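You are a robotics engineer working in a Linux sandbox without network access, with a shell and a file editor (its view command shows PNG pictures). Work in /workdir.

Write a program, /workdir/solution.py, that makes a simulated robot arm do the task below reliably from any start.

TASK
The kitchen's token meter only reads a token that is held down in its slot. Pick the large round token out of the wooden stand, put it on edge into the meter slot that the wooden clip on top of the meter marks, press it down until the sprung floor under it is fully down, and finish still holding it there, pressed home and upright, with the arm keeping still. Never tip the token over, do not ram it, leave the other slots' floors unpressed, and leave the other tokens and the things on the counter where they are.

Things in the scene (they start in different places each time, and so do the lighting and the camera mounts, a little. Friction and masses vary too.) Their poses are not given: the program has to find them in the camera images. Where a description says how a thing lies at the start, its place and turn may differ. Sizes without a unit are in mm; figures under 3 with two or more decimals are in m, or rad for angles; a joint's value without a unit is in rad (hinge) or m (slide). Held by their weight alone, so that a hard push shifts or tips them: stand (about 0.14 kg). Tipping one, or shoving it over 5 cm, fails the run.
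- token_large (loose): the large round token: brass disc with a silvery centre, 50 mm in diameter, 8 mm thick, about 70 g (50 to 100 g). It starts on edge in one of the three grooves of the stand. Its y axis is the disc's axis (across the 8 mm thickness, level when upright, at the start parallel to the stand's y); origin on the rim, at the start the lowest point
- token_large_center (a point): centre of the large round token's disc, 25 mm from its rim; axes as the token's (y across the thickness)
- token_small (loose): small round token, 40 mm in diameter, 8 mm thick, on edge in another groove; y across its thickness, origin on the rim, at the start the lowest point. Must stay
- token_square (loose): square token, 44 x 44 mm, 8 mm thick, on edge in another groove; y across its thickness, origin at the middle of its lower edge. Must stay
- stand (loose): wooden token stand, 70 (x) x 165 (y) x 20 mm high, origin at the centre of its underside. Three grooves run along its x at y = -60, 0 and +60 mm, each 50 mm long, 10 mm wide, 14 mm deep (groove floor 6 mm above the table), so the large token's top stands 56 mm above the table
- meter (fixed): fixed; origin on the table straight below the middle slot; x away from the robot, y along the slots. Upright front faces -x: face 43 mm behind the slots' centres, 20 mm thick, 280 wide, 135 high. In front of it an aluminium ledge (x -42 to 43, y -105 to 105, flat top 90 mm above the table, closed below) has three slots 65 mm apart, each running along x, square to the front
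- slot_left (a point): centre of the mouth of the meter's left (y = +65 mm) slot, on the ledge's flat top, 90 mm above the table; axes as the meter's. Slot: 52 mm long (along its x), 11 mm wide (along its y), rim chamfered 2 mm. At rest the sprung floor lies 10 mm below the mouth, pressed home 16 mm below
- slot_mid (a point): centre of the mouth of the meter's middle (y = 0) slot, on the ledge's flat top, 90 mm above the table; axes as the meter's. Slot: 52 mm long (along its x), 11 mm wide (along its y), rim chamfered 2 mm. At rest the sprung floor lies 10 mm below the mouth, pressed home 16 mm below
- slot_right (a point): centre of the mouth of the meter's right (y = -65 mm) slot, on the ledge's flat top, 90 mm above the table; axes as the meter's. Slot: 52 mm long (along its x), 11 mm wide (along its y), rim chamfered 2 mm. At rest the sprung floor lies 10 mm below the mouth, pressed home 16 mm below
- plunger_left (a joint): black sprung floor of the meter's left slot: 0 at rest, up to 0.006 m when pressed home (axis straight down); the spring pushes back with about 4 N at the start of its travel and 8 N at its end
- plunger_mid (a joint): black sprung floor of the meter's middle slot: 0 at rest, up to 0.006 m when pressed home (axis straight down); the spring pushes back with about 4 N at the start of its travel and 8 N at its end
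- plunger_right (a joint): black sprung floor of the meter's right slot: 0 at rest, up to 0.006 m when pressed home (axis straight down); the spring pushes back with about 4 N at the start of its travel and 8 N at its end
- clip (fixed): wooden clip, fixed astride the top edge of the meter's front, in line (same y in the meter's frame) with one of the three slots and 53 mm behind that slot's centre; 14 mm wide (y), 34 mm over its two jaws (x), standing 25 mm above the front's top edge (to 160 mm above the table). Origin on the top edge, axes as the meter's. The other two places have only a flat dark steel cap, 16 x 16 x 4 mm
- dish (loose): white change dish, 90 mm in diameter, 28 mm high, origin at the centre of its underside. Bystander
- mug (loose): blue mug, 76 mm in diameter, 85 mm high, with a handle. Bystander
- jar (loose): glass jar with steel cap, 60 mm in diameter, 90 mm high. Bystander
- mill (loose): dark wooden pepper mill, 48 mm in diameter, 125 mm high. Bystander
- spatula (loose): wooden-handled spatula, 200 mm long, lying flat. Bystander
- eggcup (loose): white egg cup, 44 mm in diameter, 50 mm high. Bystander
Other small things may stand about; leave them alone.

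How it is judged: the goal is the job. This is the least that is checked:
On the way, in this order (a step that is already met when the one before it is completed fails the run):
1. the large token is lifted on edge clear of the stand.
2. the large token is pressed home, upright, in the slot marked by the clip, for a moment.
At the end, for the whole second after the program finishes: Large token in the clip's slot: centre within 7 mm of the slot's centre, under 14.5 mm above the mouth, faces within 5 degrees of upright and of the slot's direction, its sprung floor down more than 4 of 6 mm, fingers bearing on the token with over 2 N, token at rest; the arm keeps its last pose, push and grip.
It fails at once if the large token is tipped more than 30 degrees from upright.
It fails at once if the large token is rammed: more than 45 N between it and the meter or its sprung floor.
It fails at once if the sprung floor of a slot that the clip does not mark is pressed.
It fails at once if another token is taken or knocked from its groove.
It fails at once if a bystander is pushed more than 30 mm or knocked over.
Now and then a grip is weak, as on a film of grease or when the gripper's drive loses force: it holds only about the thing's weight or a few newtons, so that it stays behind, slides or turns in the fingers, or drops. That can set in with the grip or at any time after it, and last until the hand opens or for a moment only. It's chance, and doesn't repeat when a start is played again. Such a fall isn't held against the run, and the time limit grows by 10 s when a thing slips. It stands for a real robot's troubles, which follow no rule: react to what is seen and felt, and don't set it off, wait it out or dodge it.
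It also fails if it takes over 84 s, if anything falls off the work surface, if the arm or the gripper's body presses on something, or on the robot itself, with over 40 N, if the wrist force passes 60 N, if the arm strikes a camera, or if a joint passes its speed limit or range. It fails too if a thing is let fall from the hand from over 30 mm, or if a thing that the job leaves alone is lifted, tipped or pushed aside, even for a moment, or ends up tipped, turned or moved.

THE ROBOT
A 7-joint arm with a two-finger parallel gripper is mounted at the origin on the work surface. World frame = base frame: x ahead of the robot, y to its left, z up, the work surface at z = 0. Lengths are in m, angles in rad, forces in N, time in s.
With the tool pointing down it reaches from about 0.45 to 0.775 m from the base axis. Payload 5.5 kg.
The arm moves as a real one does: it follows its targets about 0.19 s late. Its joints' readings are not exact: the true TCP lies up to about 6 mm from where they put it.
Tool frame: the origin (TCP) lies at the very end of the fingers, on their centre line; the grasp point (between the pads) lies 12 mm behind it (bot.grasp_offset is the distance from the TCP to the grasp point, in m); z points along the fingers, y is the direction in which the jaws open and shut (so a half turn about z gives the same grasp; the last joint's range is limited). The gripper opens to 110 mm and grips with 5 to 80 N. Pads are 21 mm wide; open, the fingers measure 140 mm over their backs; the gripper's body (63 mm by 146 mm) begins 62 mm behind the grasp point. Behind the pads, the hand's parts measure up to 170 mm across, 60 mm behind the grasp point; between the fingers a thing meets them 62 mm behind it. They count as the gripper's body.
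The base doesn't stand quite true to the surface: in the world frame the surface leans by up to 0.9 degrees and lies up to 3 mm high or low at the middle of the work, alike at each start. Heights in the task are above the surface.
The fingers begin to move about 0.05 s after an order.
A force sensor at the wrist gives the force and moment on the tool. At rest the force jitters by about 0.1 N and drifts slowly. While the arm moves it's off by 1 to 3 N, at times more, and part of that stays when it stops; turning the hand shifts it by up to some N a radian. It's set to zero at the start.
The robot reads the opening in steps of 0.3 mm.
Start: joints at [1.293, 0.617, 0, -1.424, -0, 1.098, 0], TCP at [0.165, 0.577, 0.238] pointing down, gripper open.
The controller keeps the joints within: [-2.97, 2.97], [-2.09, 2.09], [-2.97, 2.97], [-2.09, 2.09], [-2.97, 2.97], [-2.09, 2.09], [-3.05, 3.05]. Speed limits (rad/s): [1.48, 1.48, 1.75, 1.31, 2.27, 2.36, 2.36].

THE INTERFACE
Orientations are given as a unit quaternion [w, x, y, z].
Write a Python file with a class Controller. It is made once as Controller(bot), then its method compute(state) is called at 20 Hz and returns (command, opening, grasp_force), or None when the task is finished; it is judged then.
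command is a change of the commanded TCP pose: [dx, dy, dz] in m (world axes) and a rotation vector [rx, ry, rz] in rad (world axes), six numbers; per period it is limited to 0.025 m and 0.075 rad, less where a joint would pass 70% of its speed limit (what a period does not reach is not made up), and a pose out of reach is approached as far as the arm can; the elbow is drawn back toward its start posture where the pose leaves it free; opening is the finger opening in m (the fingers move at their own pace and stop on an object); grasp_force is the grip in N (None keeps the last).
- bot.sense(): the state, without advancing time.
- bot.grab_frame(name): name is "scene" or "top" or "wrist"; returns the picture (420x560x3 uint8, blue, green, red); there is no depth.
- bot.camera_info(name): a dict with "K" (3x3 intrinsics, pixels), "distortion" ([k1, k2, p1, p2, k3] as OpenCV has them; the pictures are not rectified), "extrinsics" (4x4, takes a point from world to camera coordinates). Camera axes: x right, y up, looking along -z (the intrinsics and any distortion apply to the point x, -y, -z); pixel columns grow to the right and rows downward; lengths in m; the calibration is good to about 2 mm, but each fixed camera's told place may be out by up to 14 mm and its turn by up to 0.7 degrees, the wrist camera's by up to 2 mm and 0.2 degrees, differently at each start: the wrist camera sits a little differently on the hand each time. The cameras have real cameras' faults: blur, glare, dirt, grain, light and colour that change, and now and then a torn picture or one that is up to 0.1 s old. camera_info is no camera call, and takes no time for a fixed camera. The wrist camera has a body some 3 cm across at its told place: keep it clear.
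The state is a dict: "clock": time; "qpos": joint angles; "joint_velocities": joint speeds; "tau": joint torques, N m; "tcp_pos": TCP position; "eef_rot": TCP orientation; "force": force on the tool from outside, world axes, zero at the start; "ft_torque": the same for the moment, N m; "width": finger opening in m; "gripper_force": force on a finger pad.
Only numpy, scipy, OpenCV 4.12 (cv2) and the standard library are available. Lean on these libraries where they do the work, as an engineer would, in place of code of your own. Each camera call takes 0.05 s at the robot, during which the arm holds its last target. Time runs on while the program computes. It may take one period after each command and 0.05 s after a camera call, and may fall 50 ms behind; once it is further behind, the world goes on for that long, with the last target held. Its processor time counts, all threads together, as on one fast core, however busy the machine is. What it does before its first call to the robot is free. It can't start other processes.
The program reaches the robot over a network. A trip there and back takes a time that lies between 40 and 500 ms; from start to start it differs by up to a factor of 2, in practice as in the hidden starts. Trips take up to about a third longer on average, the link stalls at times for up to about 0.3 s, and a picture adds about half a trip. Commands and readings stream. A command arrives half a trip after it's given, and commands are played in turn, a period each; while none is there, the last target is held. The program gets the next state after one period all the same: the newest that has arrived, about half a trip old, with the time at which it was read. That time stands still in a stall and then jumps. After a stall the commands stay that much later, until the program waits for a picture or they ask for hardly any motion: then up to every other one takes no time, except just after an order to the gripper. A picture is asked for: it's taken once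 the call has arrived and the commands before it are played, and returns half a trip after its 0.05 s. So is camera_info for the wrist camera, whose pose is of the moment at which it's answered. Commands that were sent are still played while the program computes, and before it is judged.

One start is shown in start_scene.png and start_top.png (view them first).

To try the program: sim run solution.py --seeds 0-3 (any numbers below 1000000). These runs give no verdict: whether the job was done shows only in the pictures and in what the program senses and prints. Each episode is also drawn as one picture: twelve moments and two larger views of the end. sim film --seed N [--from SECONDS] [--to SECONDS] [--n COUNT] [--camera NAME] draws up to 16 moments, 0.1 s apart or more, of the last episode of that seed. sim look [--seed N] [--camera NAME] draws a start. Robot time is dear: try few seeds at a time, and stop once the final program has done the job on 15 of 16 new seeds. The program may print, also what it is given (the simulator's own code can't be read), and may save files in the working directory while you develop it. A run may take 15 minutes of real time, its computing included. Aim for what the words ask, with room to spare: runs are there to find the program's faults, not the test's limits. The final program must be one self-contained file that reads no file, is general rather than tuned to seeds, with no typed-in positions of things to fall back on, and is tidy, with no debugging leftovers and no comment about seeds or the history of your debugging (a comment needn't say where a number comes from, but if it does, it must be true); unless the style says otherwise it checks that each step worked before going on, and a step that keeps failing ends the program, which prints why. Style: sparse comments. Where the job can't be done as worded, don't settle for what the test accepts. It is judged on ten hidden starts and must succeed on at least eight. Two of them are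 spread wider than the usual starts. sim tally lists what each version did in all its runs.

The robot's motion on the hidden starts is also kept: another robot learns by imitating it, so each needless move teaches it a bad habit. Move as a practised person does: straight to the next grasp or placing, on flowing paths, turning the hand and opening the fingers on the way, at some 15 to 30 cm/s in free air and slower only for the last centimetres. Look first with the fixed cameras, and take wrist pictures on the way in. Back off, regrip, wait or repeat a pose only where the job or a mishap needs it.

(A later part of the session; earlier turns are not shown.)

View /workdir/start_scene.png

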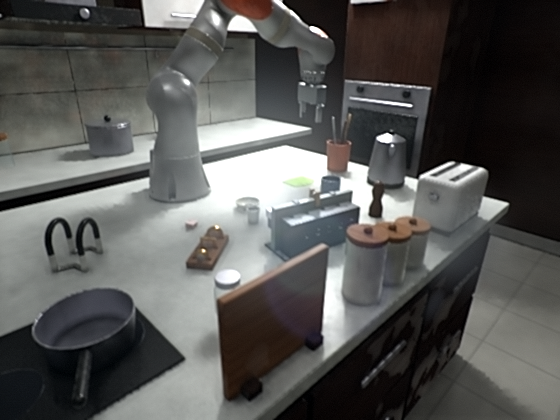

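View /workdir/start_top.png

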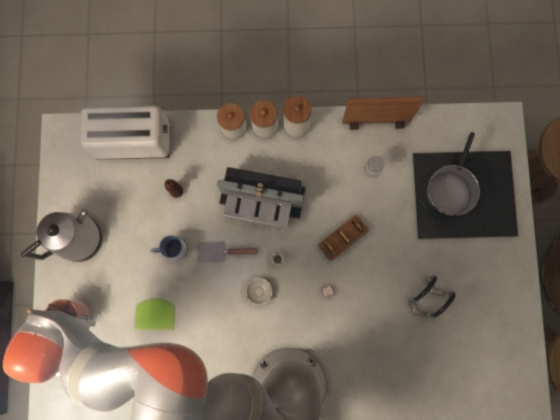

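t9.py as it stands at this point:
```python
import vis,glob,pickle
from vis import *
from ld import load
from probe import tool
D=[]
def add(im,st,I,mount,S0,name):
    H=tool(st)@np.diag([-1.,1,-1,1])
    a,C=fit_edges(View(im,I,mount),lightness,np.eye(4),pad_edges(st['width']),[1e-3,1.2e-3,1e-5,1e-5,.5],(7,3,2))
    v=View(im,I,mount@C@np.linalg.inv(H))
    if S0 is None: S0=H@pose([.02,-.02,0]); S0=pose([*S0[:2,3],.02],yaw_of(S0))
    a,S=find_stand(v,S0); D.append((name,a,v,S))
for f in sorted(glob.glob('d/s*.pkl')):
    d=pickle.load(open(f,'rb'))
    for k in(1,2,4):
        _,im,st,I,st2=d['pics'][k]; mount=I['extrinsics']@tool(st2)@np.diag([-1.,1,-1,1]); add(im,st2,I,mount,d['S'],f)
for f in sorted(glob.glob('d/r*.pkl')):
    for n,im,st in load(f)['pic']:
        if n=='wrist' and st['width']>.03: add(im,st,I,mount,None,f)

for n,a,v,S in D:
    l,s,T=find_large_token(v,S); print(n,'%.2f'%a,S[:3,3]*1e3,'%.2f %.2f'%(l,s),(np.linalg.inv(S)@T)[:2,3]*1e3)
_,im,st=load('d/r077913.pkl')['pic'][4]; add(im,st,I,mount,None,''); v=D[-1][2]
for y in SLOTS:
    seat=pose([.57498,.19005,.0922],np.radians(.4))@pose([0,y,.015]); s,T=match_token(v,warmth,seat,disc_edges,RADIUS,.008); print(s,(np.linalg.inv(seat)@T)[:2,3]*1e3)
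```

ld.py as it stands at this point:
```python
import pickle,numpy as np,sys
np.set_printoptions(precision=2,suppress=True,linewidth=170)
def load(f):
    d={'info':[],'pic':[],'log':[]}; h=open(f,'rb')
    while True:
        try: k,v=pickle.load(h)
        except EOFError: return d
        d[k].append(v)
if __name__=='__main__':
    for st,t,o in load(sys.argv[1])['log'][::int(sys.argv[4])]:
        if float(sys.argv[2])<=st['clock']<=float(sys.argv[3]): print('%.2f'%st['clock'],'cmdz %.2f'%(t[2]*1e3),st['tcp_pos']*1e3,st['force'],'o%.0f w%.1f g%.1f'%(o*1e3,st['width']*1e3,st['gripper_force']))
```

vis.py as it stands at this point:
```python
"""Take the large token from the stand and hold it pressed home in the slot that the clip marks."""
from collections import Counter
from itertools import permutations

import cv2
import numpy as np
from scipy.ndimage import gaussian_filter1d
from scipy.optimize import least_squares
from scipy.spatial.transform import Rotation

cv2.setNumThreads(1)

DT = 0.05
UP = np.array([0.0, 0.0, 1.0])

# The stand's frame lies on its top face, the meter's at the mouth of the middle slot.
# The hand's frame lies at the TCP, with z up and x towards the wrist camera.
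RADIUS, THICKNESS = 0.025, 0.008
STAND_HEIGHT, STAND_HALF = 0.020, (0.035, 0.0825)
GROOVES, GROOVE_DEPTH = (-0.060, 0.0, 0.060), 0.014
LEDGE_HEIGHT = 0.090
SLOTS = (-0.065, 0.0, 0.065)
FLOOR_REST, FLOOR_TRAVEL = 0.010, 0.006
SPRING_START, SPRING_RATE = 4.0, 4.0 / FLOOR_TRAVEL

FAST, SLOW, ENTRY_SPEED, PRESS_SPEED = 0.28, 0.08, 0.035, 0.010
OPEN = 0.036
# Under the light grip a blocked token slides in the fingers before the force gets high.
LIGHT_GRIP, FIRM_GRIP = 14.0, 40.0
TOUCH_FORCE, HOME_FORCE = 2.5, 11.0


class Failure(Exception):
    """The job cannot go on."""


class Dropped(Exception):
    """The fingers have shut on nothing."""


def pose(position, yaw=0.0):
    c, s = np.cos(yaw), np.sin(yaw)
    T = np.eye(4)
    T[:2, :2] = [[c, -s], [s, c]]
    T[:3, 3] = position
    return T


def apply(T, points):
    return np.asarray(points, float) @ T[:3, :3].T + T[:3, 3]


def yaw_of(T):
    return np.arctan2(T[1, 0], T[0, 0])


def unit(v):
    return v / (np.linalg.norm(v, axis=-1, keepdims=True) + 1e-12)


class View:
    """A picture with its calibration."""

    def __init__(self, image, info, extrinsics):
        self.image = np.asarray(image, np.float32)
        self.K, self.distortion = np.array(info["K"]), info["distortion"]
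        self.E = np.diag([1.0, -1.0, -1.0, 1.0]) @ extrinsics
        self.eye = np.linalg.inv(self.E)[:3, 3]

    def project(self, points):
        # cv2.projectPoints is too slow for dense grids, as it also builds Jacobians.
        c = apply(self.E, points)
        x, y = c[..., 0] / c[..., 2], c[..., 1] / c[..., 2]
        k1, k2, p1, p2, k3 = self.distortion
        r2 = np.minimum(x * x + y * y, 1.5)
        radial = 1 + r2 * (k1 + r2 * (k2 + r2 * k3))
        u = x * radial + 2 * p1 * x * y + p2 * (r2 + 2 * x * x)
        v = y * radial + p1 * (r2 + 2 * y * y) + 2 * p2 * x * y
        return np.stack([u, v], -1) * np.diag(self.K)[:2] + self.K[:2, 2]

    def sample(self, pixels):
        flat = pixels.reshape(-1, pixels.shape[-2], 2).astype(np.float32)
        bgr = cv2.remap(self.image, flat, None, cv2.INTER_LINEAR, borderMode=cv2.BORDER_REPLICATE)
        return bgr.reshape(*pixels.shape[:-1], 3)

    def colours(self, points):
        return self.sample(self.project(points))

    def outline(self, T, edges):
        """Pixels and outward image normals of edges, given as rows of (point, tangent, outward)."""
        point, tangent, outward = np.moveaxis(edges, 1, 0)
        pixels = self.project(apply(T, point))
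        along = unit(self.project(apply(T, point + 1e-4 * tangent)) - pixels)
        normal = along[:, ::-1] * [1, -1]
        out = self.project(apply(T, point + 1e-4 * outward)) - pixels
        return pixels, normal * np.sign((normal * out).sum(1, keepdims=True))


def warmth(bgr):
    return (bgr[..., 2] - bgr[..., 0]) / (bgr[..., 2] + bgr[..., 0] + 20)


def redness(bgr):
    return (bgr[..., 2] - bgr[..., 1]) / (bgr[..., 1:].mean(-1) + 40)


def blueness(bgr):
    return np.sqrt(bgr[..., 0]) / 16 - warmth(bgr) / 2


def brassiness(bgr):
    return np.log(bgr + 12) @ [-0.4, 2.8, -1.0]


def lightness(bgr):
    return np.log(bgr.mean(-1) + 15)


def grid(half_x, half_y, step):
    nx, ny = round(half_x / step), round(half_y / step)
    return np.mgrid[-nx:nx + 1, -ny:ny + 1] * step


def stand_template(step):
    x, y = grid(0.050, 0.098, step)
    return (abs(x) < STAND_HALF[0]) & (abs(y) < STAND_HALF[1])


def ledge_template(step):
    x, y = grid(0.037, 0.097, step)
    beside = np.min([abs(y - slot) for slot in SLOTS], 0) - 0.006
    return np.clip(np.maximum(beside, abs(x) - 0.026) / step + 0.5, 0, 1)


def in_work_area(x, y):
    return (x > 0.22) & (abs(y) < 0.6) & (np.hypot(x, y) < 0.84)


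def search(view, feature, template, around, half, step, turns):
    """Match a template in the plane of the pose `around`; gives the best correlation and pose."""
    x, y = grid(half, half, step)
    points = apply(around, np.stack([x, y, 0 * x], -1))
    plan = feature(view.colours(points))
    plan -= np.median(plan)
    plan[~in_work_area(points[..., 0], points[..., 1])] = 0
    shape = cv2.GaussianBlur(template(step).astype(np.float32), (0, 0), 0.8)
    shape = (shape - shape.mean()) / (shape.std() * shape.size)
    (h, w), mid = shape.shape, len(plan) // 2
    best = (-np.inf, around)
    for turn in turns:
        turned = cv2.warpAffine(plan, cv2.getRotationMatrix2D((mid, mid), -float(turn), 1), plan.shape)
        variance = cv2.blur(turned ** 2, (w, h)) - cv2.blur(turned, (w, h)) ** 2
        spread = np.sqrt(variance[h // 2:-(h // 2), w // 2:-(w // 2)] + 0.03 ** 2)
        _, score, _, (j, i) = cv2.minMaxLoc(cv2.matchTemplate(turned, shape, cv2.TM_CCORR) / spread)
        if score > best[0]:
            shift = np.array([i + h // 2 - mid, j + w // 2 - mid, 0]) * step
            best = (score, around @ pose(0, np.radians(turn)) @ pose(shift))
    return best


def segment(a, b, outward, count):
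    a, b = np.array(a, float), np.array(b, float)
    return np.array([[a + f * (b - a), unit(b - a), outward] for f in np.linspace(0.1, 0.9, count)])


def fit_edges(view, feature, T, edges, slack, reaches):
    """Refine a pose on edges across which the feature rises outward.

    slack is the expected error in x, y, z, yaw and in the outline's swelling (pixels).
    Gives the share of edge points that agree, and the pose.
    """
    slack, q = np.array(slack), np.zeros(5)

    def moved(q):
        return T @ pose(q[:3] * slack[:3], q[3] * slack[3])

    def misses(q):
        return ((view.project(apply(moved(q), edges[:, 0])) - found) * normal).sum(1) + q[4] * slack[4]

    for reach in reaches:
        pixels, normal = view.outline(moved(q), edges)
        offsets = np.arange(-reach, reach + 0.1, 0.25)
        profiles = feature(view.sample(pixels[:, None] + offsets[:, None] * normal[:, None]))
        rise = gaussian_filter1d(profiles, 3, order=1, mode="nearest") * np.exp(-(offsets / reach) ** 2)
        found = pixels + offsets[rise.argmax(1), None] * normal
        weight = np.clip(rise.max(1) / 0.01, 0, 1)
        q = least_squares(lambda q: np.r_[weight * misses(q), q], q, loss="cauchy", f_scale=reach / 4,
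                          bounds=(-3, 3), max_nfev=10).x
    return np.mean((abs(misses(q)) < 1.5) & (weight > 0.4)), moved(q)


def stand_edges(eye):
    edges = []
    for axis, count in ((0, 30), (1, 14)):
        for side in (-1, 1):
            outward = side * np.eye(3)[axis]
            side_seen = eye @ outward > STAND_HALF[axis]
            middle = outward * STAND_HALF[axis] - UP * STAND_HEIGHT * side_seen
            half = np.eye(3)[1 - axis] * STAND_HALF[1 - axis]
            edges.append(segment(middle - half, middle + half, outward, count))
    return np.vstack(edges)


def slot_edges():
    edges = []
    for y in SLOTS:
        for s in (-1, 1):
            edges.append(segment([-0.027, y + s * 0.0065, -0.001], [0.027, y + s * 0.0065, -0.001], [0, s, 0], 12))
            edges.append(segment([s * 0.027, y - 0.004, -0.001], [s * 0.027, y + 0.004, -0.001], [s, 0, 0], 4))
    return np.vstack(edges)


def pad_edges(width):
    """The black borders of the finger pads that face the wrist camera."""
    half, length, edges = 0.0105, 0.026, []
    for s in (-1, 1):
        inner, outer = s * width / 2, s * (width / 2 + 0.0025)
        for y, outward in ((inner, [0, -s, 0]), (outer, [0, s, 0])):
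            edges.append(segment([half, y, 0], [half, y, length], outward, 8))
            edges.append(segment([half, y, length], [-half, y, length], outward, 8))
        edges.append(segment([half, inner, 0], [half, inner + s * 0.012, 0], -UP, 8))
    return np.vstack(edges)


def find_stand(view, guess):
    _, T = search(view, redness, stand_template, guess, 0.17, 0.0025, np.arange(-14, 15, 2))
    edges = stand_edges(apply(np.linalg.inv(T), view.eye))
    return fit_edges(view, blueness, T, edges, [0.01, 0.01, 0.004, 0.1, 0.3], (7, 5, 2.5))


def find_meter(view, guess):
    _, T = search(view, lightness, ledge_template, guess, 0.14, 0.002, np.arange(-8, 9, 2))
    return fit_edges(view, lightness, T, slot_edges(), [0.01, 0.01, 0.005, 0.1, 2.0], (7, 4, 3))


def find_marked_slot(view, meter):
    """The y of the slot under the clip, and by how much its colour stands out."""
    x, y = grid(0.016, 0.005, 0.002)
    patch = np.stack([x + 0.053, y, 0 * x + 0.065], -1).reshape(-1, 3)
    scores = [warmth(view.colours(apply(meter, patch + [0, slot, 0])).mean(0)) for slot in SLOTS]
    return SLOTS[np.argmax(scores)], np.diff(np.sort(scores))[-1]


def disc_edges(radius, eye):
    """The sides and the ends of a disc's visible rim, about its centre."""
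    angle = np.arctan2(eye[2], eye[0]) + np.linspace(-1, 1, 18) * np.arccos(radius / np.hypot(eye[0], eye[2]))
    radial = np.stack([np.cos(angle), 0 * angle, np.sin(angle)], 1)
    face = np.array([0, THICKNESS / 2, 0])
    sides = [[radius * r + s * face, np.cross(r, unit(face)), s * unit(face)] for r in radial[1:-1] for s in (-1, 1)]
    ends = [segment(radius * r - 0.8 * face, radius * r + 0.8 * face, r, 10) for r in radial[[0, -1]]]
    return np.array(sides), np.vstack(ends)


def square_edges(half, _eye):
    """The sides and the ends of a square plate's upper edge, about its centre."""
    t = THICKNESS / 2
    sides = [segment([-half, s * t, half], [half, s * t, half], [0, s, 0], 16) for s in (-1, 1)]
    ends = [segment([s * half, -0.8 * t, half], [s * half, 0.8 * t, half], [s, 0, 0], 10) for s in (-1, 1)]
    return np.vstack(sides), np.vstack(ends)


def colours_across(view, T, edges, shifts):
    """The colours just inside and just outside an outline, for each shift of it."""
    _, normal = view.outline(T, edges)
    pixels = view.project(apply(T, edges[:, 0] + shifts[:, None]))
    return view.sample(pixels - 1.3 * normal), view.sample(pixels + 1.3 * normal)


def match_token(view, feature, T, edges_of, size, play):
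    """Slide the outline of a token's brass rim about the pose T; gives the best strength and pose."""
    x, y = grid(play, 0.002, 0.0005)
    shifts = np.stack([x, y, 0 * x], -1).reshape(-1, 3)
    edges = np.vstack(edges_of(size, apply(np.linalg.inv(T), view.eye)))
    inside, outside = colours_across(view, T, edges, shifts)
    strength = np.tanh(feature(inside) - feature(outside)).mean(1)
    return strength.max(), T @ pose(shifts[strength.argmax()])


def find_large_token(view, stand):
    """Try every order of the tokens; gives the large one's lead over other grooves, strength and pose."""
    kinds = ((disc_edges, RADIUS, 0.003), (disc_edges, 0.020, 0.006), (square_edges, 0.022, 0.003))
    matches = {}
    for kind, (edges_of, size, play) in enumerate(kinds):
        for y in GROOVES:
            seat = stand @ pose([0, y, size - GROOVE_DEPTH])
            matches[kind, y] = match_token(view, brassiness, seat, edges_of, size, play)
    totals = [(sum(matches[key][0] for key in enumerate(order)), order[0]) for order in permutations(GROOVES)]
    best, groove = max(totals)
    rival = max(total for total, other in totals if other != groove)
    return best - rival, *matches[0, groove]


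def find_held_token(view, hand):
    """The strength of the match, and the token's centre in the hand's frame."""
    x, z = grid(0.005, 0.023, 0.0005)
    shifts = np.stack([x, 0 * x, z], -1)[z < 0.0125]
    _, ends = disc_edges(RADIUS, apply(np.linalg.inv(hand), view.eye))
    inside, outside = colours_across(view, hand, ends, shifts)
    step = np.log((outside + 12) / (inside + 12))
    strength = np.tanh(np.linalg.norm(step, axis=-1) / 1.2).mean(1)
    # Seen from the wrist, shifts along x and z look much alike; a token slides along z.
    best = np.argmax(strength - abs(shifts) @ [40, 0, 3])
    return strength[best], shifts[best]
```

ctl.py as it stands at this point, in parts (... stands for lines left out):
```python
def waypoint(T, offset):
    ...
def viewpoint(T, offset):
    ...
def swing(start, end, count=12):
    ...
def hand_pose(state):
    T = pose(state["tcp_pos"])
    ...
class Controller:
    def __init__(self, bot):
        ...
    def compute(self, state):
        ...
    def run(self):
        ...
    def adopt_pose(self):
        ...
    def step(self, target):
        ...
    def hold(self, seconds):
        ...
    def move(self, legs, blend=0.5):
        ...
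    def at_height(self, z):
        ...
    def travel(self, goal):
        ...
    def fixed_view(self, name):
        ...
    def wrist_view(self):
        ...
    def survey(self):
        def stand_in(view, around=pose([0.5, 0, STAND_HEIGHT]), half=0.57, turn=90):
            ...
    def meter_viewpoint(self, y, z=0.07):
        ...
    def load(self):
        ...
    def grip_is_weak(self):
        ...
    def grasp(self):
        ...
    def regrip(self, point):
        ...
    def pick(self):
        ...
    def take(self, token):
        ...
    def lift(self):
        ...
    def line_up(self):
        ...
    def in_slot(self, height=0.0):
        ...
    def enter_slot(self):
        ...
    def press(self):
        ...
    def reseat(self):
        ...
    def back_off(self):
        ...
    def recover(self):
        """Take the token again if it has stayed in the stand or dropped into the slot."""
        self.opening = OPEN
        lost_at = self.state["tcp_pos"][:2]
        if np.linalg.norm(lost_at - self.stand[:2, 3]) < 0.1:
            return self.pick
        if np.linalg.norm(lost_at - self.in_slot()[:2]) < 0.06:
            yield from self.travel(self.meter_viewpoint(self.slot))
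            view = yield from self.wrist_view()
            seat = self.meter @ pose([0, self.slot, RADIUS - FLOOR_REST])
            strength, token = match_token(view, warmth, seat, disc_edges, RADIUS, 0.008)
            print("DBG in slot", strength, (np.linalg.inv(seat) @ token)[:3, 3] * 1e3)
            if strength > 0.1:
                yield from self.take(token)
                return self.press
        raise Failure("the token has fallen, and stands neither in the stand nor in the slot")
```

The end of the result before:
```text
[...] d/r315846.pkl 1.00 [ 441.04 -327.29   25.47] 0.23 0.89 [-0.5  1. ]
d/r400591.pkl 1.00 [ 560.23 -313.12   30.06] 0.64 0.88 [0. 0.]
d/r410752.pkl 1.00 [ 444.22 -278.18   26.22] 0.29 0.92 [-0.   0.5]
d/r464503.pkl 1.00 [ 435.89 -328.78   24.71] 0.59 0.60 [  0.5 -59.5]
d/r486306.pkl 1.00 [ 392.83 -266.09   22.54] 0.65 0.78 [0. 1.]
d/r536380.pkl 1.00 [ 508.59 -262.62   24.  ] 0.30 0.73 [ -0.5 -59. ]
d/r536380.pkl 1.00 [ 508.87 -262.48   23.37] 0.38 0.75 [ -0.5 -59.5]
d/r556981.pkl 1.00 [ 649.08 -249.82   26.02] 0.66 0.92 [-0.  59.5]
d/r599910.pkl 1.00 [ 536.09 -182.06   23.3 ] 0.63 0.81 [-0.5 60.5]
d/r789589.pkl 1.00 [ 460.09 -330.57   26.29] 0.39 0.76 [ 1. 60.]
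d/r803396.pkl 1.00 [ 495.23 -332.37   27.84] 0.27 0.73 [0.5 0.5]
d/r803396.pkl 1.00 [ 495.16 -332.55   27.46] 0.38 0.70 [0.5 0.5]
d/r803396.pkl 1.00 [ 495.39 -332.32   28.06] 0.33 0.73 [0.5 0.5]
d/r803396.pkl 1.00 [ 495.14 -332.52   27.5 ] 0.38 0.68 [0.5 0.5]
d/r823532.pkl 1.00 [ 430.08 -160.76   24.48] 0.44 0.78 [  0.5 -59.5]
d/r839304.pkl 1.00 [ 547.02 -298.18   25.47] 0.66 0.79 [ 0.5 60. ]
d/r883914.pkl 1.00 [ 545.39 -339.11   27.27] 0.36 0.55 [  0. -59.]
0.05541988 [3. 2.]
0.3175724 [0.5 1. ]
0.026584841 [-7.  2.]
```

```bash
cd /workdir; python3 t9.py > a.txt; python3 - <<'E'
s=open('vis.py').read()
s=s.replace('''    return fit_edges(view, blueness, T, edges, [0.01, 0.01, 0.004, 0.1, 0.3], (7, 5, 2.5))
''','''    # Wood and brass first count alike, so that a bright token is not taken for the stand's end.
    counter = np.median(redness(view.image[::8, ::8]))
    _, T = fit_edges(view, lambda bgr: -np.tanh(7 * (redness(bgr) - counter)), T, edges,
                     [0.01, 0.01, 0.005, 0.1, 1.0], (9, 4))
    return fit_edges(view, blueness, T, edges, [0.01, 0.01, 0.005, 0.1, 0.3], (3, 2.5))
''')
open('vis.py','w').write(s)
s=open('ctl.py').read().replace("if strength > 0.1:","if strength > 0.13:");open('ctl.py','w').write(s)
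E
python3 t9.py > b.txt; paste <(cut -c1-45 a.txt) <(cut -c13- b.txt)
```

```text
d/s4611.pkl 1.00 [ 448.11 -259.96   21.08] 0.	1.00 [ 453.76 -254.74   32.94] 0.42 0.47 [-0.5 58. ]
d/s4611.pkl 1.00 [ 445.43 -264.36   12.38] 0.	1.00 [ 446.7  -263.49   15.21] 0.36 0.67 [-0.5 60. ]
d/s4611.pkl 1.00 [ 450.03 -253.07   31.79] 0.	1.00 [ 450.08 -253.13   32.33] 0.20 0.72 [-0.5 59.5]
d/s4948.pkl 0.78 [ 496.62 -204.3    19.6 ] 0.	0.75 [ 497.28 -211.63    8.64] 0.05 0.12 [ -1.  -61.5]
d/s4948.pkl 0.94 [ 509.23 -230.22   20.33] 0.	0.94 [ 509.2  -229.83   20.73] 0.50 0.26 [ -0.5 -61. ]
d/s4948.pkl 1.00 [ 504.28 -226.07   32.  ] 0.	1.00 [ 504.36 -225.94   32.32] 0.33 0.67 [  0.5 -59. ]
d/s5252.pkl 0.98 [ 505.34 -268.16   23.1 ] 0.	0.95 [ 506.57 -266.84   27.52] 0.63 0.30 [ -0.5 -58. ]
d/s5252.pkl 0.97 [ 508.6  -267.08   20.94] 0.	0.97 [ 509.16 -266.5    22.78] 0.59 0.51 [  0. -58.]
d/s5252.pkl 1.00 [ 504.62 -261.69   32.  ] 0.	1.00 [ 505.21 -261.65   34.6 ] 0.21 0.67 [  0. -59.]
d/r077913.pkl 0.94 [ 351.34 -404.73   16.23] 	l 0.97 [ 353.94 -408.15   29.25] 0.38 0.59 [ 0.  -0.5]
d/r077913.pkl 1.00 [ 352.81 -408.93   26.13] 	l 1.00 [ 352.9  -408.88   26.35] 0.26 0.53 [0.5 0.5]
d/r077913.pkl 0.19 [468.62 179.3   14.87] 0.0	l 0.33 [464.25 182.92  11.89] 0.01 0.01 [ 0.5 62. ]
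d/r081134.pkl 1.00 [ 506.76 -225.45   25.77] 	l 1.00 [ 506.82 -225.36   26.01] 0.43 0.64 [  1.  -58.5]
d/r081134.pkl 1.00 [ 507.11 -225.45   24.68] 	l 0.99 [ 507.14 -225.43   24.77] 0.52 0.78 [  0.5 -59. ]
d/r212925.pkl 1.00 [ 524.15 -221.28   23.72] 	l 1.00 [ 524.17 -221.24   23.89] 0.43 0.63 [ -0.5 -59. ]
d/r239384.pkl 1.00 [ 490.83 -227.57   25.24] 	l 1.00 [ 491.04 -227.27   26.23] 0.43 0.75 [  0.  -59.5]
d/r273929.pkl 1.00 [ 505.51 -201.56   22.55] 	l 1.00 [ 505.41 -201.65   22.16] 0.48 0.53 [  0. -59.]
d/r281234.pkl 0.99 [ 542.48 -242.07   26.02] 	l 1.00 [ 542.51 -242.04   26.23] 0.41 0.86 [0.5 1. ]
d/r288969.pkl 1.00 [ 416.79 -258.17   21.64] 	l 1.00 [ 416.81 -258.11   21.85] 0.49 0.81 [ 0.  60.5]
d/r315846.pkl 1.00 [ 441.04 -327.29   25.47] 	l 1.00 [ 441.09 -327.27   25.66] 0.22 0.89 [-0.5  1. ]
d/r400591.pkl 1.00 [ 560.23 -313.12   30.06] 	l 0.99 [ 560.3  -313.08   30.38] 0.66 0.88 [-0.  0.]
d/r410752.pkl 1.00 [ 444.22 -278.18   26.22] 	l 1.00 [ 444.25 -278.26   26.14] 0.30 0.93 [0.  0.5]
d/r464503.pkl 1.00 [ 435.89 -328.78   24.71] 	l 1.00 [ 435.86 -328.81   24.56] 0.60 0.60 [  0.5 -59.5]
d/r486306.pkl 1.00 [ 392.83 -266.09   22.54] 	l 1.00 [ 392.9  -263.76   27.97] 0.56 0.75 [0.5 0. ]
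d/r536380.pkl 1.00 [ 508.59 -262.62   24.  ] 	l 1.00 [ 508.78 -262.55   24.6 ] 0.30 0.74 [ -0.5 -59. ]
d/r536380.pkl 1.00 [ 508.87 -262.48   23.37] 	l 1.00 [ 508.94 -262.48   23.6 ] 0.39 0.76 [ -0.5 -59. ]
d/r556981.pkl 1.00 [ 649.08 -249.82   26.02] 	l 1.00 [ 649.18 -249.55   26.85] 0.63 0.92 [-0.  59.5]
d/r599910.pkl 1.00 [ 536.09 -182.06   23.3 ] 	l 1.00 [ 536.13 -181.98   23.65] 0.62 0.81 [-0.5 60.5]
d/r789589.pkl 1.00 [ 460.09 -330.57   26.29] 	l 1.00 [ 460.1  -330.52   26.46] 0.41 0.75 [ 1. 60.]
d/r803396.pkl 1.00 [ 495.23 -332.37   27.84] 	l 1.00 [ 495.27 -332.4    27.95] 0.27 0.74 [0.5 1. ]
d/r803396.pkl 1.00 [ 495.16 -332.55   27.46] 	l 1.00 [ 495.25 -332.55   27.56] 0.37 0.70 [0.5 0.5]
d/r803396.pkl 1.00 [ 495.39 -332.32   28.06] 	l 1.00 [ 495.43 -332.3    28.05] 0.32 0.73 [0.5 0.5]
d/r803396.pkl 1.00 [ 495.14 -332.52   27.5 ] 	l 1.00 [ 495.22 -332.55   27.79] 0.37 0.68 [0.5 0.5]
d/r823532.pkl 1.00 [ 430.08 -160.76   24.48] 	l 1.00 [ 430.14 -160.74   24.59] 0.44 0.78 [  0.5 -59.5]
d/r839304.pkl 1.00 [ 547.02 -298.18   25.47] 	l 1.00 [ 547.05 -298.19   25.48] 0.67 0.79 [ 0.5 60. ]
d/r883914.pkl 1.00 [ 545.39 -339.11   27.27] 	l 0.89 [ 546.1  -338.99   28.18] 0.36 0.56 [  0.5 -58.5]
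0.05541988 [3. 2.]	3. 2.]
0.3175724 [0.5 1. ]	.5 1. ]
0.026584841 [-7.  2.]	[-7.  2.]
```

```bash
cd /workdir; python3 - <<'E'
s=open('vis.py').read()
a=s.index("    # Wood and brass first"); b=s.index("def find_meter")
s=s[:a]+"    return fit_edges(view, blueness, T, edges, [0.01, 0.01, 0.005, 0.1, 0.3], (9, 5, 2.5))\n\n\n"+s[b:]
a=s.index("def stand_edges"); b=s.index("def slot_edges")
s=s[:a]+'''def stand_edges(eye):
    """The stand's silhouette, without the part of an end that a token may overhang."""
    (x, y), edges = STAND_HALF, []
    for s in (-1, 1):
        z = -STAND_HEIGHT * (s * eye[0] > x)
        edges.append(segment([s * x, -y, z], [s * x, y, z], [s, 0, 0], 30))
        z = -STAND_HEIGHT * (s * eye[1] > y)
        clear_from = 0.020 if s * eye[1] < -0.015 else -x
        edges.append(segment([clear_from, s * y, z], [x, s * y, z], [0, s, 0], 14))
    return np.vstack(edges)


'''+s[b:]
open('vis.py','w').write(s)
E
python3 t9.py > b.txt; paste <(cut -c1-45 a.txt) <(cut -c13- b.txt)
cat vis.py ctl.py dbg.py > test.py; (cat test.py; echo BIAS=-.0042; cat <<'E'
_f=find_meter
def find_meter(v,g):
    a,T=_f(v,g); return a,T@pose([0,BIAS,0])
E
) > tA2.py; sim run tA2.py --seeds 37;  sim run test.py --seeds 100-105 | grep -v drawn
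```

```text
d/s4611.pkl 1.00 [ 448.11 -259.96   21.08] 0.	1.00 [ 448.35 -259.86   21.86] 0.49 0.66 [-1. 61.]
d/s4611.pkl 1.00 [ 445.43 -264.36   12.38] 0.	1.00 [ 445.51 -264.44   12.86] 0.42 0.67 [-0.5 61. ]
d/s4611.pkl 1.00 [ 450.03 -253.07   31.79] 0.	1.00 [ 450.06 -253.13   32.14] 0.20 0.72 [-0.5 60. ]
d/s4948.pkl 0.78 [ 496.62 -204.3    19.6 ] 0.	0.73 [ 496.65 -204.66   19.17] 0.13 0.18 [ -1.  -60.5]
d/s4948.pkl 0.94 [ 509.23 -230.22   20.33] 0.	1.00 [ 509.25 -230.25   20.29] 0.59 0.27 [ -0.5 -61. ]
d/s4948.pkl 1.00 [ 504.28 -226.07   32.  ] 0.	1.00 [ 504.27 -226.05   32.08] 0.35 0.68 [  0.5 -59. ]
d/s5252.pkl 0.98 [ 505.34 -268.16   23.1 ] 0.	1.00 [ 505.99 -267.51   25.53] 0.78 0.35 [ -0.5 -58. ]
d/s5252.pkl 0.97 [ 508.6  -267.08   20.94] 0.	1.00 [ 508.41 -267.16   20.35] 0.55 0.53 [  0.  -58.5]
d/s5252.pkl 1.00 [ 504.62 -261.69   32.  ] 0.	1.00 [ 505.35 -261.83   35.  ] 0.22 0.67 [  0.  -58.5]
d/r077913.pkl 0.94 [ 351.34 -404.73   16.23] 	l 0.89 [ 352.59 -408.71   26.11] 0.32 0.59 [0.  0.5]
d/r077913.pkl 1.00 [ 352.81 -408.93   26.13] 	l 1.00 [ 352.84 -408.9    26.21] 0.26 0.54 [0.5 0.5]
d/r077913.pkl 0.19 [468.62 179.3   14.87] 0.0	l 0.49 [457.47 178.28   5.  ] 0.10 0.21 [  3.  -59.5]
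d/r081134.pkl 1.00 [ 506.76 -225.45   25.77] 	l 1.00 [ 506.73 -225.44   25.7 ] 0.43 0.65 [  1.  -58.5]
d/r081134.pkl 1.00 [ 507.11 -225.45   24.68] 	l 1.00 [ 507.09 -225.47   24.66] 0.52 0.78 [  0.5 -59. ]
d/r212925.pkl 1.00 [ 524.15 -221.28   23.72] 	l 1.00 [ 524.1  -221.28   23.55] 0.42 0.63 [ -0.5 -59.5]
d/r239384.pkl 1.00 [ 490.83 -227.57   25.24] 	l 1.00 [ 490.9  -227.41   25.54] 0.43 0.75 [ -0.  -59.5]
d/r273929.pkl 1.00 [ 505.51 -201.56   22.55] 	l 1.00 [ 505.48 -201.56   22.4 ] 0.47 0.53 [ -0. -59.]
d/r281234.pkl 0.99 [ 542.48 -242.07   26.02] 	l 0.99 [ 542.41 -241.98   25.61] 0.40 0.86 [0.5 1. ]
d/r288969.pkl 1.00 [ 416.79 -258.17   21.64] 	l 1.00 [ 416.81 -258.17   21.79] 0.50 0.81 [-0. 61.]
d/r315846.pkl 1.00 [ 441.04 -327.29   25.47] 	l 1.00 [ 441.22 -327.24   26.08] 0.22 0.89 [-1.  1.]
d/r400591.pkl 1.00 [ 560.23 -313.12   30.06] 	l 0.99 [ 560.27 -313.07   30.26] 0.66 0.88 [0. 0.]
d/r410752.pkl 1.00 [ 444.22 -278.18   26.22] 	l 1.00 [ 444.3  -278.35   27.  ] 0.29 0.92 [0. 1.]
d/r464503.pkl 1.00 [ 435.89 -328.78   24.71] 	l 1.00 [ 435.82 -328.76   24.35] 0.61 0.60 [  0.5 -59.5]
d/r486306.pkl 1.00 [ 392.83 -266.09   22.54] 	l 1.00 [ 392.78 -266.23   22.05] 0.64 0.78 [0. 1.]
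d/r536380.pkl 1.00 [ 508.59 -262.62   24.  ] 	l 1.00 [ 508.83 -262.63   24.83] 0.30 0.73 [ -0.5 -59. ]
d/r536380.pkl 1.00 [ 508.87 -262.48   23.37] 	l 1.00 [ 508.93 -262.47   23.56] 0.38 0.75 [ -0.5 -59. ]
d/r556981.pkl 1.00 [ 649.08 -249.82   26.02] 	l 1.00 [ 649.1  -249.82   26.16] 0.65 0.92 [-0.  59.5]
d/r599910.pkl 1.00 [ 536.09 -182.06   23.3 ] 	l 1.00 [ 536.11 -182.07   23.41] 0.62 0.81 [-0.5 60.5]
d/r789589.pkl 1.00 [ 460.09 -330.57   26.29] 	l 1.00 [ 460.03 -330.52   26.16] 0.41 0.75 [ 1. 60.]
d/r803396.pkl 1.00 [ 495.23 -332.37   27.84] 	l 1.00 [ 495.23 -332.36   27.84] 0.27 0.73 [0.5 0.5]
d/r803396.pkl 1.00 [ 495.16 -332.55   27.46] 	l 1.00 [ 495.16 -332.54   27.45] 0.38 0.70 [0.5 0.5]
d/r803396.pkl 1.00 [ 495.39 -332.32   28.06] 	l 1.00 [ 495.4  -332.32   28.05] 0.33 0.73 [0.5 0.5]
d/r803396.pkl 1.00 [ 495.14 -332.52   27.5 ] 	l 1.00 [ 495.15 -332.51   27.49] 0.38 0.68 [0.5 0.5]
d/r823532.pkl 1.00 [ 430.08 -160.76   24.48] 	l 1.00 [ 430.46 -160.99   26.15] 0.45 0.78 [  0.5 -58.5]
d/r839304.pkl 1.00 [ 547.02 -298.18   25.47] 	l 1.00 [ 547.05 -298.18   25.6 ] 0.67 0.79 [ 0.5 60. ]
d/r883914.pkl 1.00 [ 545.39 -339.11   27.27] 	l 1.00 [ 545.53 -339.14   27.41] 0.38 0.56 [  0.5 -59. ]
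0.05541988 [3. 2.]	3. 2.]
0.3175724 [0.5 1. ]	.5 1. ]
0.026584841 [-7.  2.]	[-7.  2.]
seed 37: ran (29.22 s, 0.15 s of it while the program computed)
  peaks (forces smoothed over 0.04 s; joint_speed as a share of its limit): {'wrist_N': 29.42, 'joint_speed': 0.32}
  printed:
    DBG top 0.91 0.91
    log d/r212925.pkl
    DBG pads 1.0 [ 0.07  1.39 -1.2 ]
    DBG stand 1.00 [ 524.64 -221.25   24.99] 13.0
    DBG token 0.50 0.61 [ -0.5 -59.   11. ]
    DBG meter 0.97 [576.46 -17.38  93.37] 5.3 0.0 0.23 held 0.83 [ 0.   0.  -2.5]
    The token met the rim of the slot
    DBG meter 0.96 [576.19 -17.68  92.95] 5.1 0.0 0.21 held 0.68 [0.  0.  4.5]
    The token met the rim of the slot
    DBG meter 0.95 [576.11 -17.71  92.92] 5.1 0.0 0.22 held 0.69 [0.  0.  4.5]
    The token met the rim of the slot
    DBG meter 0.93 [576.07 -17.77  92.9 ] 5.1 0.0 0.22 held 0.68 [0.5 0.  8.5]
    The grip gave way; taking a new hold
    DBG home [-0.17  6.45  8.38] [-4.54 -0.21 20.32]
    Holding the token home with 20 N
seed 37 drawn, picture: /workdir/pics/film_27_37.png
1 run
seed 100: ran (18.57 s, 0.13 s of it while the program computed)
  peaks (forces smoothed over 0.04 s; joint_speed as a share of its limit): {'wrist_N': 19.64, 'joint_speed': 0.37}
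  printed:
    DBG top 0.92 0.91
    log d/r824153.pkl
    DBG pads 1.0 [-0.63  1.11  0.1 ]
    DBG stand 1.00 [ 449.69 -293.31   25.21] 23.9
    DBG token 0.26 0.81 [ 0. 60. 11.]
    DBG meter 0.96 [640.66 127.4   90.59] -13.8 0.0 0.35 held 0.56 [ 0.  0. -3.]
    DBG home [ 2.99  6.47 11.52] [-2.62 -1.25 14.07]
    Holding the token home with 14 N
seed 101: ran (17.15 s, 0.14 s of it while the program computed)
  peaks (forces smoothed over 0.04 s; joint_speed as a share of its limit): {'wrist_N': 25.25, 'joint_speed': 0.33}
  printed:
    DBG top 0.92 0.93
    log d/r054559.pkl
    DBG pads 0.9625 [-0.19  0.81  0.43]
    DBG stand 0.91 [ 552.99 -236.96   26.12] 12.9
    DBG token 0.47 0.47 [  1. -60.  11.]
    DBG meter 0.99 [595.9   65.04  91.9 ] 2.6 -0.065 0.23 held 0.84 [ 0.   0.  -2.5]
    DBG home [ 1.52  6.11 10.41] [-4.98 -0.23 25.8 ]
    Holding the token home with 26 N
seed 102: ran (17.71 s, 0.14 s of it while the program computed)
  peaks (forces smoothed over 0.04 s; joint_speed as a share of its limit): {'wrist_N': 32.32, 'joint_speed': 0.34}
  printed:
    DBG top 0.90 0.83
    log d/r000408.pkl
    DBG pads 0.95 [ 1.6   1.26 -1.2 ]
    DBG stand 0.93 [ 457.57 -227.67   28.05] -22.4
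    DBG token 0.37 0.45 [ -0.5 -59.   11. ]
    DBG meter 0.85 [547.68 162.28  89.46] -5.6 0.0 0.22 held 0.84 [ 0.   0.  -4.5]
    DBG home [ 4.71  5.99 13.71] [-6.58 -1.61 32.1 ]
    Holding the token home with 32 N
seed 103: ran (18.74 s, 0.13 s of it while the program computed)
  peaks (forces smoothed over 0.04 s; joint_speed as a share of its limit): {'wrist_N': 21.83, 'joint_speed': 0.36}
  printed:
    DBG top 0.92 0.90
    log d/r630632.pkl
    DBG pads 0.925 [-0.24  0.06  0.06]
    DBG stand 1.00 [ 452.47 -210.91   24.34] -36.9
    DBG token 0.35 0.64 [  0.  -58.5  11. ]
    DBG meter 0.99 [644.78 100.19  93.62] 9.5 0.065 0.41 held 0.65 [ 0.  0. -2.]
    DBG home [-1.48  6.5   7.02] [-3.02 -0.   13.55]
    Holding the token home with 14 N
seed 104: ran (16.93 s, 0.12 s of it while the program computed)
  peaks (forces smoothed over 0.04 s; joint_speed as a share of its limit): {'wrist_N': 17.41, 'joint_speed': 0.35}
  printed:
    DBG top 0.93 0.93
    log d/r992009.pkl
    DBG pads 0.9625 [-0.34  1.48  0.32]
    DBG stand 0.99 [ 420.41 -292.38   22.78] 9.9
    DBG token 0.36 0.61 [-0.  1. 11.]
    DBG meter 1.00 [606.88 154.13  92.68] -11.2 0.0 0.36 held 0.89 [ 0.   0.  -0.5]
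    DBG home [-2.64  6.35  6.01] [-3.42 -1.74 18.06]
    Holding the token home with 18 N
seed 105: ran (16.05 s, 0.12 s of it while the program computed)
  peaks (forces smoothed over 0.04 s; joint_speed as a share of its limit): {'wrist_N': 19.73, 'joint_speed': 0.35}
  printed:
    DBG top 0.91 0.77
    log d/r683280.pkl
    DBG pads 1.0 [ 1.06 -0.83  0.01]
    DBG stand 1.00 [ 399.99 -220.75   23.97] -13.0
    DBG token 0.32 0.84 [-0.5 60.5 11. ]
    DBG meter 0.95 [566.32  80.41  92.13] -0.0 -0.065 0.26 held 0.67 [ 0.   0.  -2.5]
    DBG home [1.22 6.34 9.88] [-4.63 -0.08 20.  ]
    Holding the token home with 20 N
6 run
```

```bash
cd /workdir; python3 ld.py d/r000408.pkl 13.4 16 1;echo; python3 ld.py d/r054559.pkl 13.6 15.4 1
```

```text
13.43 cmdz 122.62 [504.06 167.88 159.97] [ 0.03  0.26 -0.68] o0 w7.9 g14.0
13.48 cmdz 119.57 [504.14 167.85 159.93] [ 0.05  0.21 -0.57] o0 w7.9 g14.0
13.55 cmdz 117.01 [504.61 167.83 159.66] [-0.86  0.23 -0.47] o0 w7.9 g14.0
13.60 cmdz 114.86 [505.64 167.65 159.09] [-1.14  0.46 -0.5 ] o0 w7.9 g14.0
13.65 cmdz 112.98 [507.1  167.5  158.24] [ 0.41  0.45 -0.28] o0 w7.9 g14.0
13.70 cmdz 111.23 [508.61 167.32 157.34] [-0.92  0.02  0.2 ] o0 w7.9 g14.0
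13.74 cmdz 109.60 [510.48 167.11 156.27] [-1.62 -0.45 -0.59] o0 w7.9 g14.0
13.79 cmdz 108.17 [513.82 166.72 154.29] [-1.64 -0.29 -0.47] o0 w7.9 g14.0
13.84 cmdz 106.98 [518.3  166.19 151.76] [-1.72 -0.72 -0.45] o0 w7.9 g14.0
13.89 cmdz 106.07 [523.49 165.55 148.68] [0.23 0.1  0.83] o0 w7.9 g14.0
13.95 cmdz 105.38 [529.72 164.74 144.61] [ 0.94 -0.03 -0.34] o0 w7.9 g14.0
14.00 cmdz 104.83 [534.67 164.09 140.88] [ 1.44 -0.11 -0.72] o0 w7.9 g14.0
14.05 cmdz 104.37 [538.79 163.52 137.04] [ 1.27  0.22 -1.1 ] o0 w7.9 g14.0
14.10 cmdz 104.00 [541.94 163.08 133.18] [ 3.15  0.23 -0.58] o0 w7.9 g14.0
14.17 cmdz 103.73 [544.69 162.7  128.4 ] [ 0.82  0.14 -0.65] o0 w7.9 g14.0
14.22 cmdz 103.56 [545.88 162.52 125.03] [ 0.56 -0.37 -1.07] o0 w7.9 g14.0
14.27 cmdz 103.48 [546.6  162.43 121.99] [ 0.1   1.15 -1.18] o0 w7.9 g14.0
14.30 cmdz 103.46 [546.9  162.42 120.14] [ 0.44  0.14 -1.51] o0 w7.9 g14.0
14.35 cmdz 103.46 [547.21 162.37 117.63] [ 0.31  0.25 -1.44] o0 w7.9 g14.0
14.40 cmdz 103.46 [547.39 162.33 115.4 ] [ 0.47  0.67 -1.44] o0 w7.9 g14.0
14.45 cmdz 103.46 [547.51 162.31 113.39] [ 0.52  0.15 -0.88] o0 w7.9 g14.0
14.50 cmdz 103.46 [547.57 162.29 111.59] [ 0.96  0.34 -0.49] o0 w7.9 g14.0
14.55 cmdz 103.12 [547.61 162.29 109.98] [ 0.38  0.47 -1.3 ] o0 w7.9 g14.0
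14.56 cmdz 102.88 [547.61 162.29 109.73] [0.2  0.62 0.48] o0 w7.9 g14.0
14.59 cmdz 102.38 [547.65 162.29 108.86] [-0.4   0.12  3.01] o0 w7.9 g14.0
14.64 cmdz 102.31 [547.66 162.29 107.73] [-0.82  0.02  4.09] o0 w7.9 g14.0
14.69 cmdz 102.31 [547.68 162.28 106.78] [-0.89  0.13  4.57] o0 w7.9 g14.0
14.74 cmdz 102.31 [547.68 162.28 106.  ] [-1.51 -0.29  5.51] o0 w7.9 g14.0
14.86 cmdz 102.31 [547.7  162.28 104.71] [-1.33 -0.63  6.25] o0 w7.9 g14.0
14.91 cmdz 102.31 [547.7  162.27 104.35] [-1.71 -0.82  6.2 ] o0 w7.9 g14.0
14.96 cmdz 102.31 [547.7  162.27 104.09] [-1.49 -0.89  6.33] o0 w7.9 g14.0
15.02 cmdz 102.31 [547.71 162.27 103.89] [-1.47 -0.72  6.4 ] o0 w7.9 g14.0
15.07 cmdz 102.31 [547.71 162.27 103.79] [-1.55 -0.6   6.57] o0 w7.9 g14.0
15.12 cmdz 102.31 [547.71 162.28 103.73] [-1.59 -0.6   6.66] o0 w7.9 g14.0
15.17 cmdz 102.31 [547.71 162.27 103.69] [-1.58 -0.74  6.62] o0 w7.9 g14.0
15.21 cmdz 102.31 [547.72 162.27 103.67] [-1.68 -0.69  6.8 ] o0 w7.9 g14.0
15.26 cmdz 102.31 [547.72 162.28 103.58] [-2.16 -0.72  9.36] o0 w7.9 g14.0
15.31 cmdz 102.31 [547.81 162.38 103.52] [-2.17  1.4  13.02] o0 w7.9 g40.0
15.36 cmdz 102.31 [547.85 162.44 103.39] [-3.49  0.03 19.42] o0 w7.9 g40.0
15.41 cmdz 102.31 [547.89 162.45 103.3 ] [-4.64 -0.17 24.21] o0 w7.9 g40.0
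15.42 cmdz 102.31 [547.9  162.45 103.29] [-4.8  -0.22 24.88] o0 w7.9 g40.0
15.46 cmdz 102.31 [547.92 162.46 103.25] [-5.47 -0.37 27.26] o0 w7.9 g40.0
15.51 cmdz 102.31 [547.94 162.46 103.21] [-5.97 -0.61 29.03] o0 w7.9 g40.0
15.56 cmdz 102.31 [547.94 162.47 103.19] [-6.22 -0.73 30.05] o0 w7.9 g40.0
15.61 cmdz 102.31 [547.95 162.47 103.18] [-6.36 -0.69 30.69] o0 w7.9 g40.0
15.68 cmdz 102.31 [547.96 162.47 103.18] [-6.44 -0.7  31.1 ] o0 w7.9 g40.0
15.72 cmdz 102.31 [547.96 162.47 103.17] [-6.6  -0.71 31.22] o0 w7.9 g40.0
15.78 cmdz 102.31 [547.96 162.47 103.17] [-6.57 -0.8  31.4 ] o0 w7.9 g40.0
15.82 cmdz 102.31 [547.96 162.47 103.17] [-6.6  -0.77 31.38] o0 w7.9 g40.0

13.61 cmdz 105.93 [598.43   0.25 119.26] [ 1.54 -0.76 -0.78] o0 w7.9 g14.0
13.66 cmdz 105.90 [598.58   0.19 117.1 ] [ 1.78 -0.92 -1.21] o0 w7.9 g14.0
13.70 cmdz 105.90 [598.66   0.16 115.46] [ 0.95 -0.08 -1.19] o0 w7.9 g14.0
13.75 cmdz 105.90 [598.72   0.14 113.69] [ 1.78 -0.36 -1.09] o0 w7.9 g14.0
13.80 cmdz 105.40 [598.75   0.12 112.12] [ 1.46 -0.24 -1.61] o0 w7.9 g14.0
13.85 cmdz 104.90 [598.77   0.12 110.79] [ 1.35 -0.38 -1.05] o0 w7.9 g14.0
13.85 cmdz 104.40 [598.77   0.12 110.79] [ 1.35 -0.38 -1.05] o0 w7.9 g14.0
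13.90 cmdz 103.90 [598.78   0.12 109.68] [ 1.31 -0.33 -0.79] o0 w7.9 g14.0
13.95 cmdz 103.40 [598.79   0.11 108.77] [0.92 0.11 0.6 ] o0 w7.9 g14.0
14.00 cmdz 102.90 [598.83   0.11 108.12] [ 0.68 -0.41  2.78] o0 w7.9 g14.0
14.06 cmdz 102.40 [598.85   0.11 107.47] [ 0.41 -0.52  3.  ] o0 w7.9 g14.0
14.11 cmdz 101.90 [598.85   0.1  107.03] [ 0.43 -0.63  4.09] o0 w7.9 g14.0
14.16 cmdz 101.52 [598.87   0.1  106.7 ] [ 0.32 -0.49  3.83] o0 w7.9 g14.0
14.22 cmdz 101.52 [598.87   0.1  106.4 ] [ 0.3  -0.26  4.12] o0 w7.9 g14.0
14.28 cmdz 101.52 [598.87   0.1  106.27] [ 0.41 -0.29  4.47] o0 w7.9 g14.0
14.32 cmdz 101.52 [598.87   0.1  106.17] [ 0.19 -0.31  4.44] o0 w7.9 g14.0
14.38 cmdz 101.52 [598.89   0.11 106.05] [ 0.5  -0.4   4.54] o0 w7.9 g14.0
14.44 cmdz 101.52 [598.89   0.1  105.71] [ 0.41 -0.4   5.05] o0 w7.9 g14.0
14.49 cmdz 101.52 [598.89   0.1  105.36] [ 0.04 -0.4   4.92] o0 w7.9 g14.0
14.54 cmdz 101.52 [598.9    0.1  104.95] [ 0.01 -0.48  5.45] o0 w7.9 g14.0
14.59 cmdz 101.52 [598.89   0.09 104.5 ] [-0.22 -0.21  5.66] o0 w7.9 g14.0
14.64 cmdz 101.52 [598.93   0.07 104.05] [ 0.31 -1.08  6.36] o0 w7.9 g40.0
14.69 cmdz 101.52 [598.93   0.06 103.58] [-0.17 -0.95  6.36] o0 w7.9 g40.0
14.74 cmdz 101.52 [598.93   0.06 103.1 ] [-0.24 -1.02  6.28] o0 w7.9 g40.0
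14.79 cmdz 101.52 [598.93   0.06 102.65] [-0.1  -0.78  6.93] o0 w7.9 g40.0
14.84 cmdz 101.52 [598.98   0.06 102.45] [-2.34 -0.93 17.55] o0 w7.9 g40.0
14.89 cmdz 101.52 [599.02   0.05 102.39] [-3.38 -0.89 21.1 ] o0 w7.9 g40.0
14.90 cmdz 101.52 [599.02   0.05 102.38] [-3.47 -0.82 21.61] o0 w7.9 g40.0
14.93 cmdz 101.52 [599.03   0.06 102.36] [-3.86 -0.87 22.59] o0 w7.9 g40.0
14.97 cmdz 101.52 [599.04   0.05 102.33] [-4.35 -0.96 24.01] o0 w7.9 g40.0
15.03 cmdz 101.52 [599.12   0.07 102.33] [-2.86 -0.4  23.77] o0 w7.9 g40.0
15.07 cmdz 101.52 [599.16   0.08 102.32] [-3.36 -0.65 24.39] o0 w7.9 g40.0
15.17 cmdz 101.52 [599.17   0.08 102.31] [-3.55 -0.64 24.78] o0 w7.9 g40.0
15.22 cmdz 101.52 [599.17   0.08 102.31] [-3.57 -0.62 24.98] o0 w7.9 g40.0
15.28 cmdz 101.52 [599.16   0.08 102.3 ] [-3.7  -0.64 25.06] o0 w7.9 g40.0
15.33 cmdz 101.52 [599.17   0.09 102.31] [-3.59 -0.65 24.96] o0 w7.9 g40.0
15.38 cmdz 101.52 [599.17   0.08 102.31] [-3.68 -0.7  25.  ] o0 w7.9 g40.0
```

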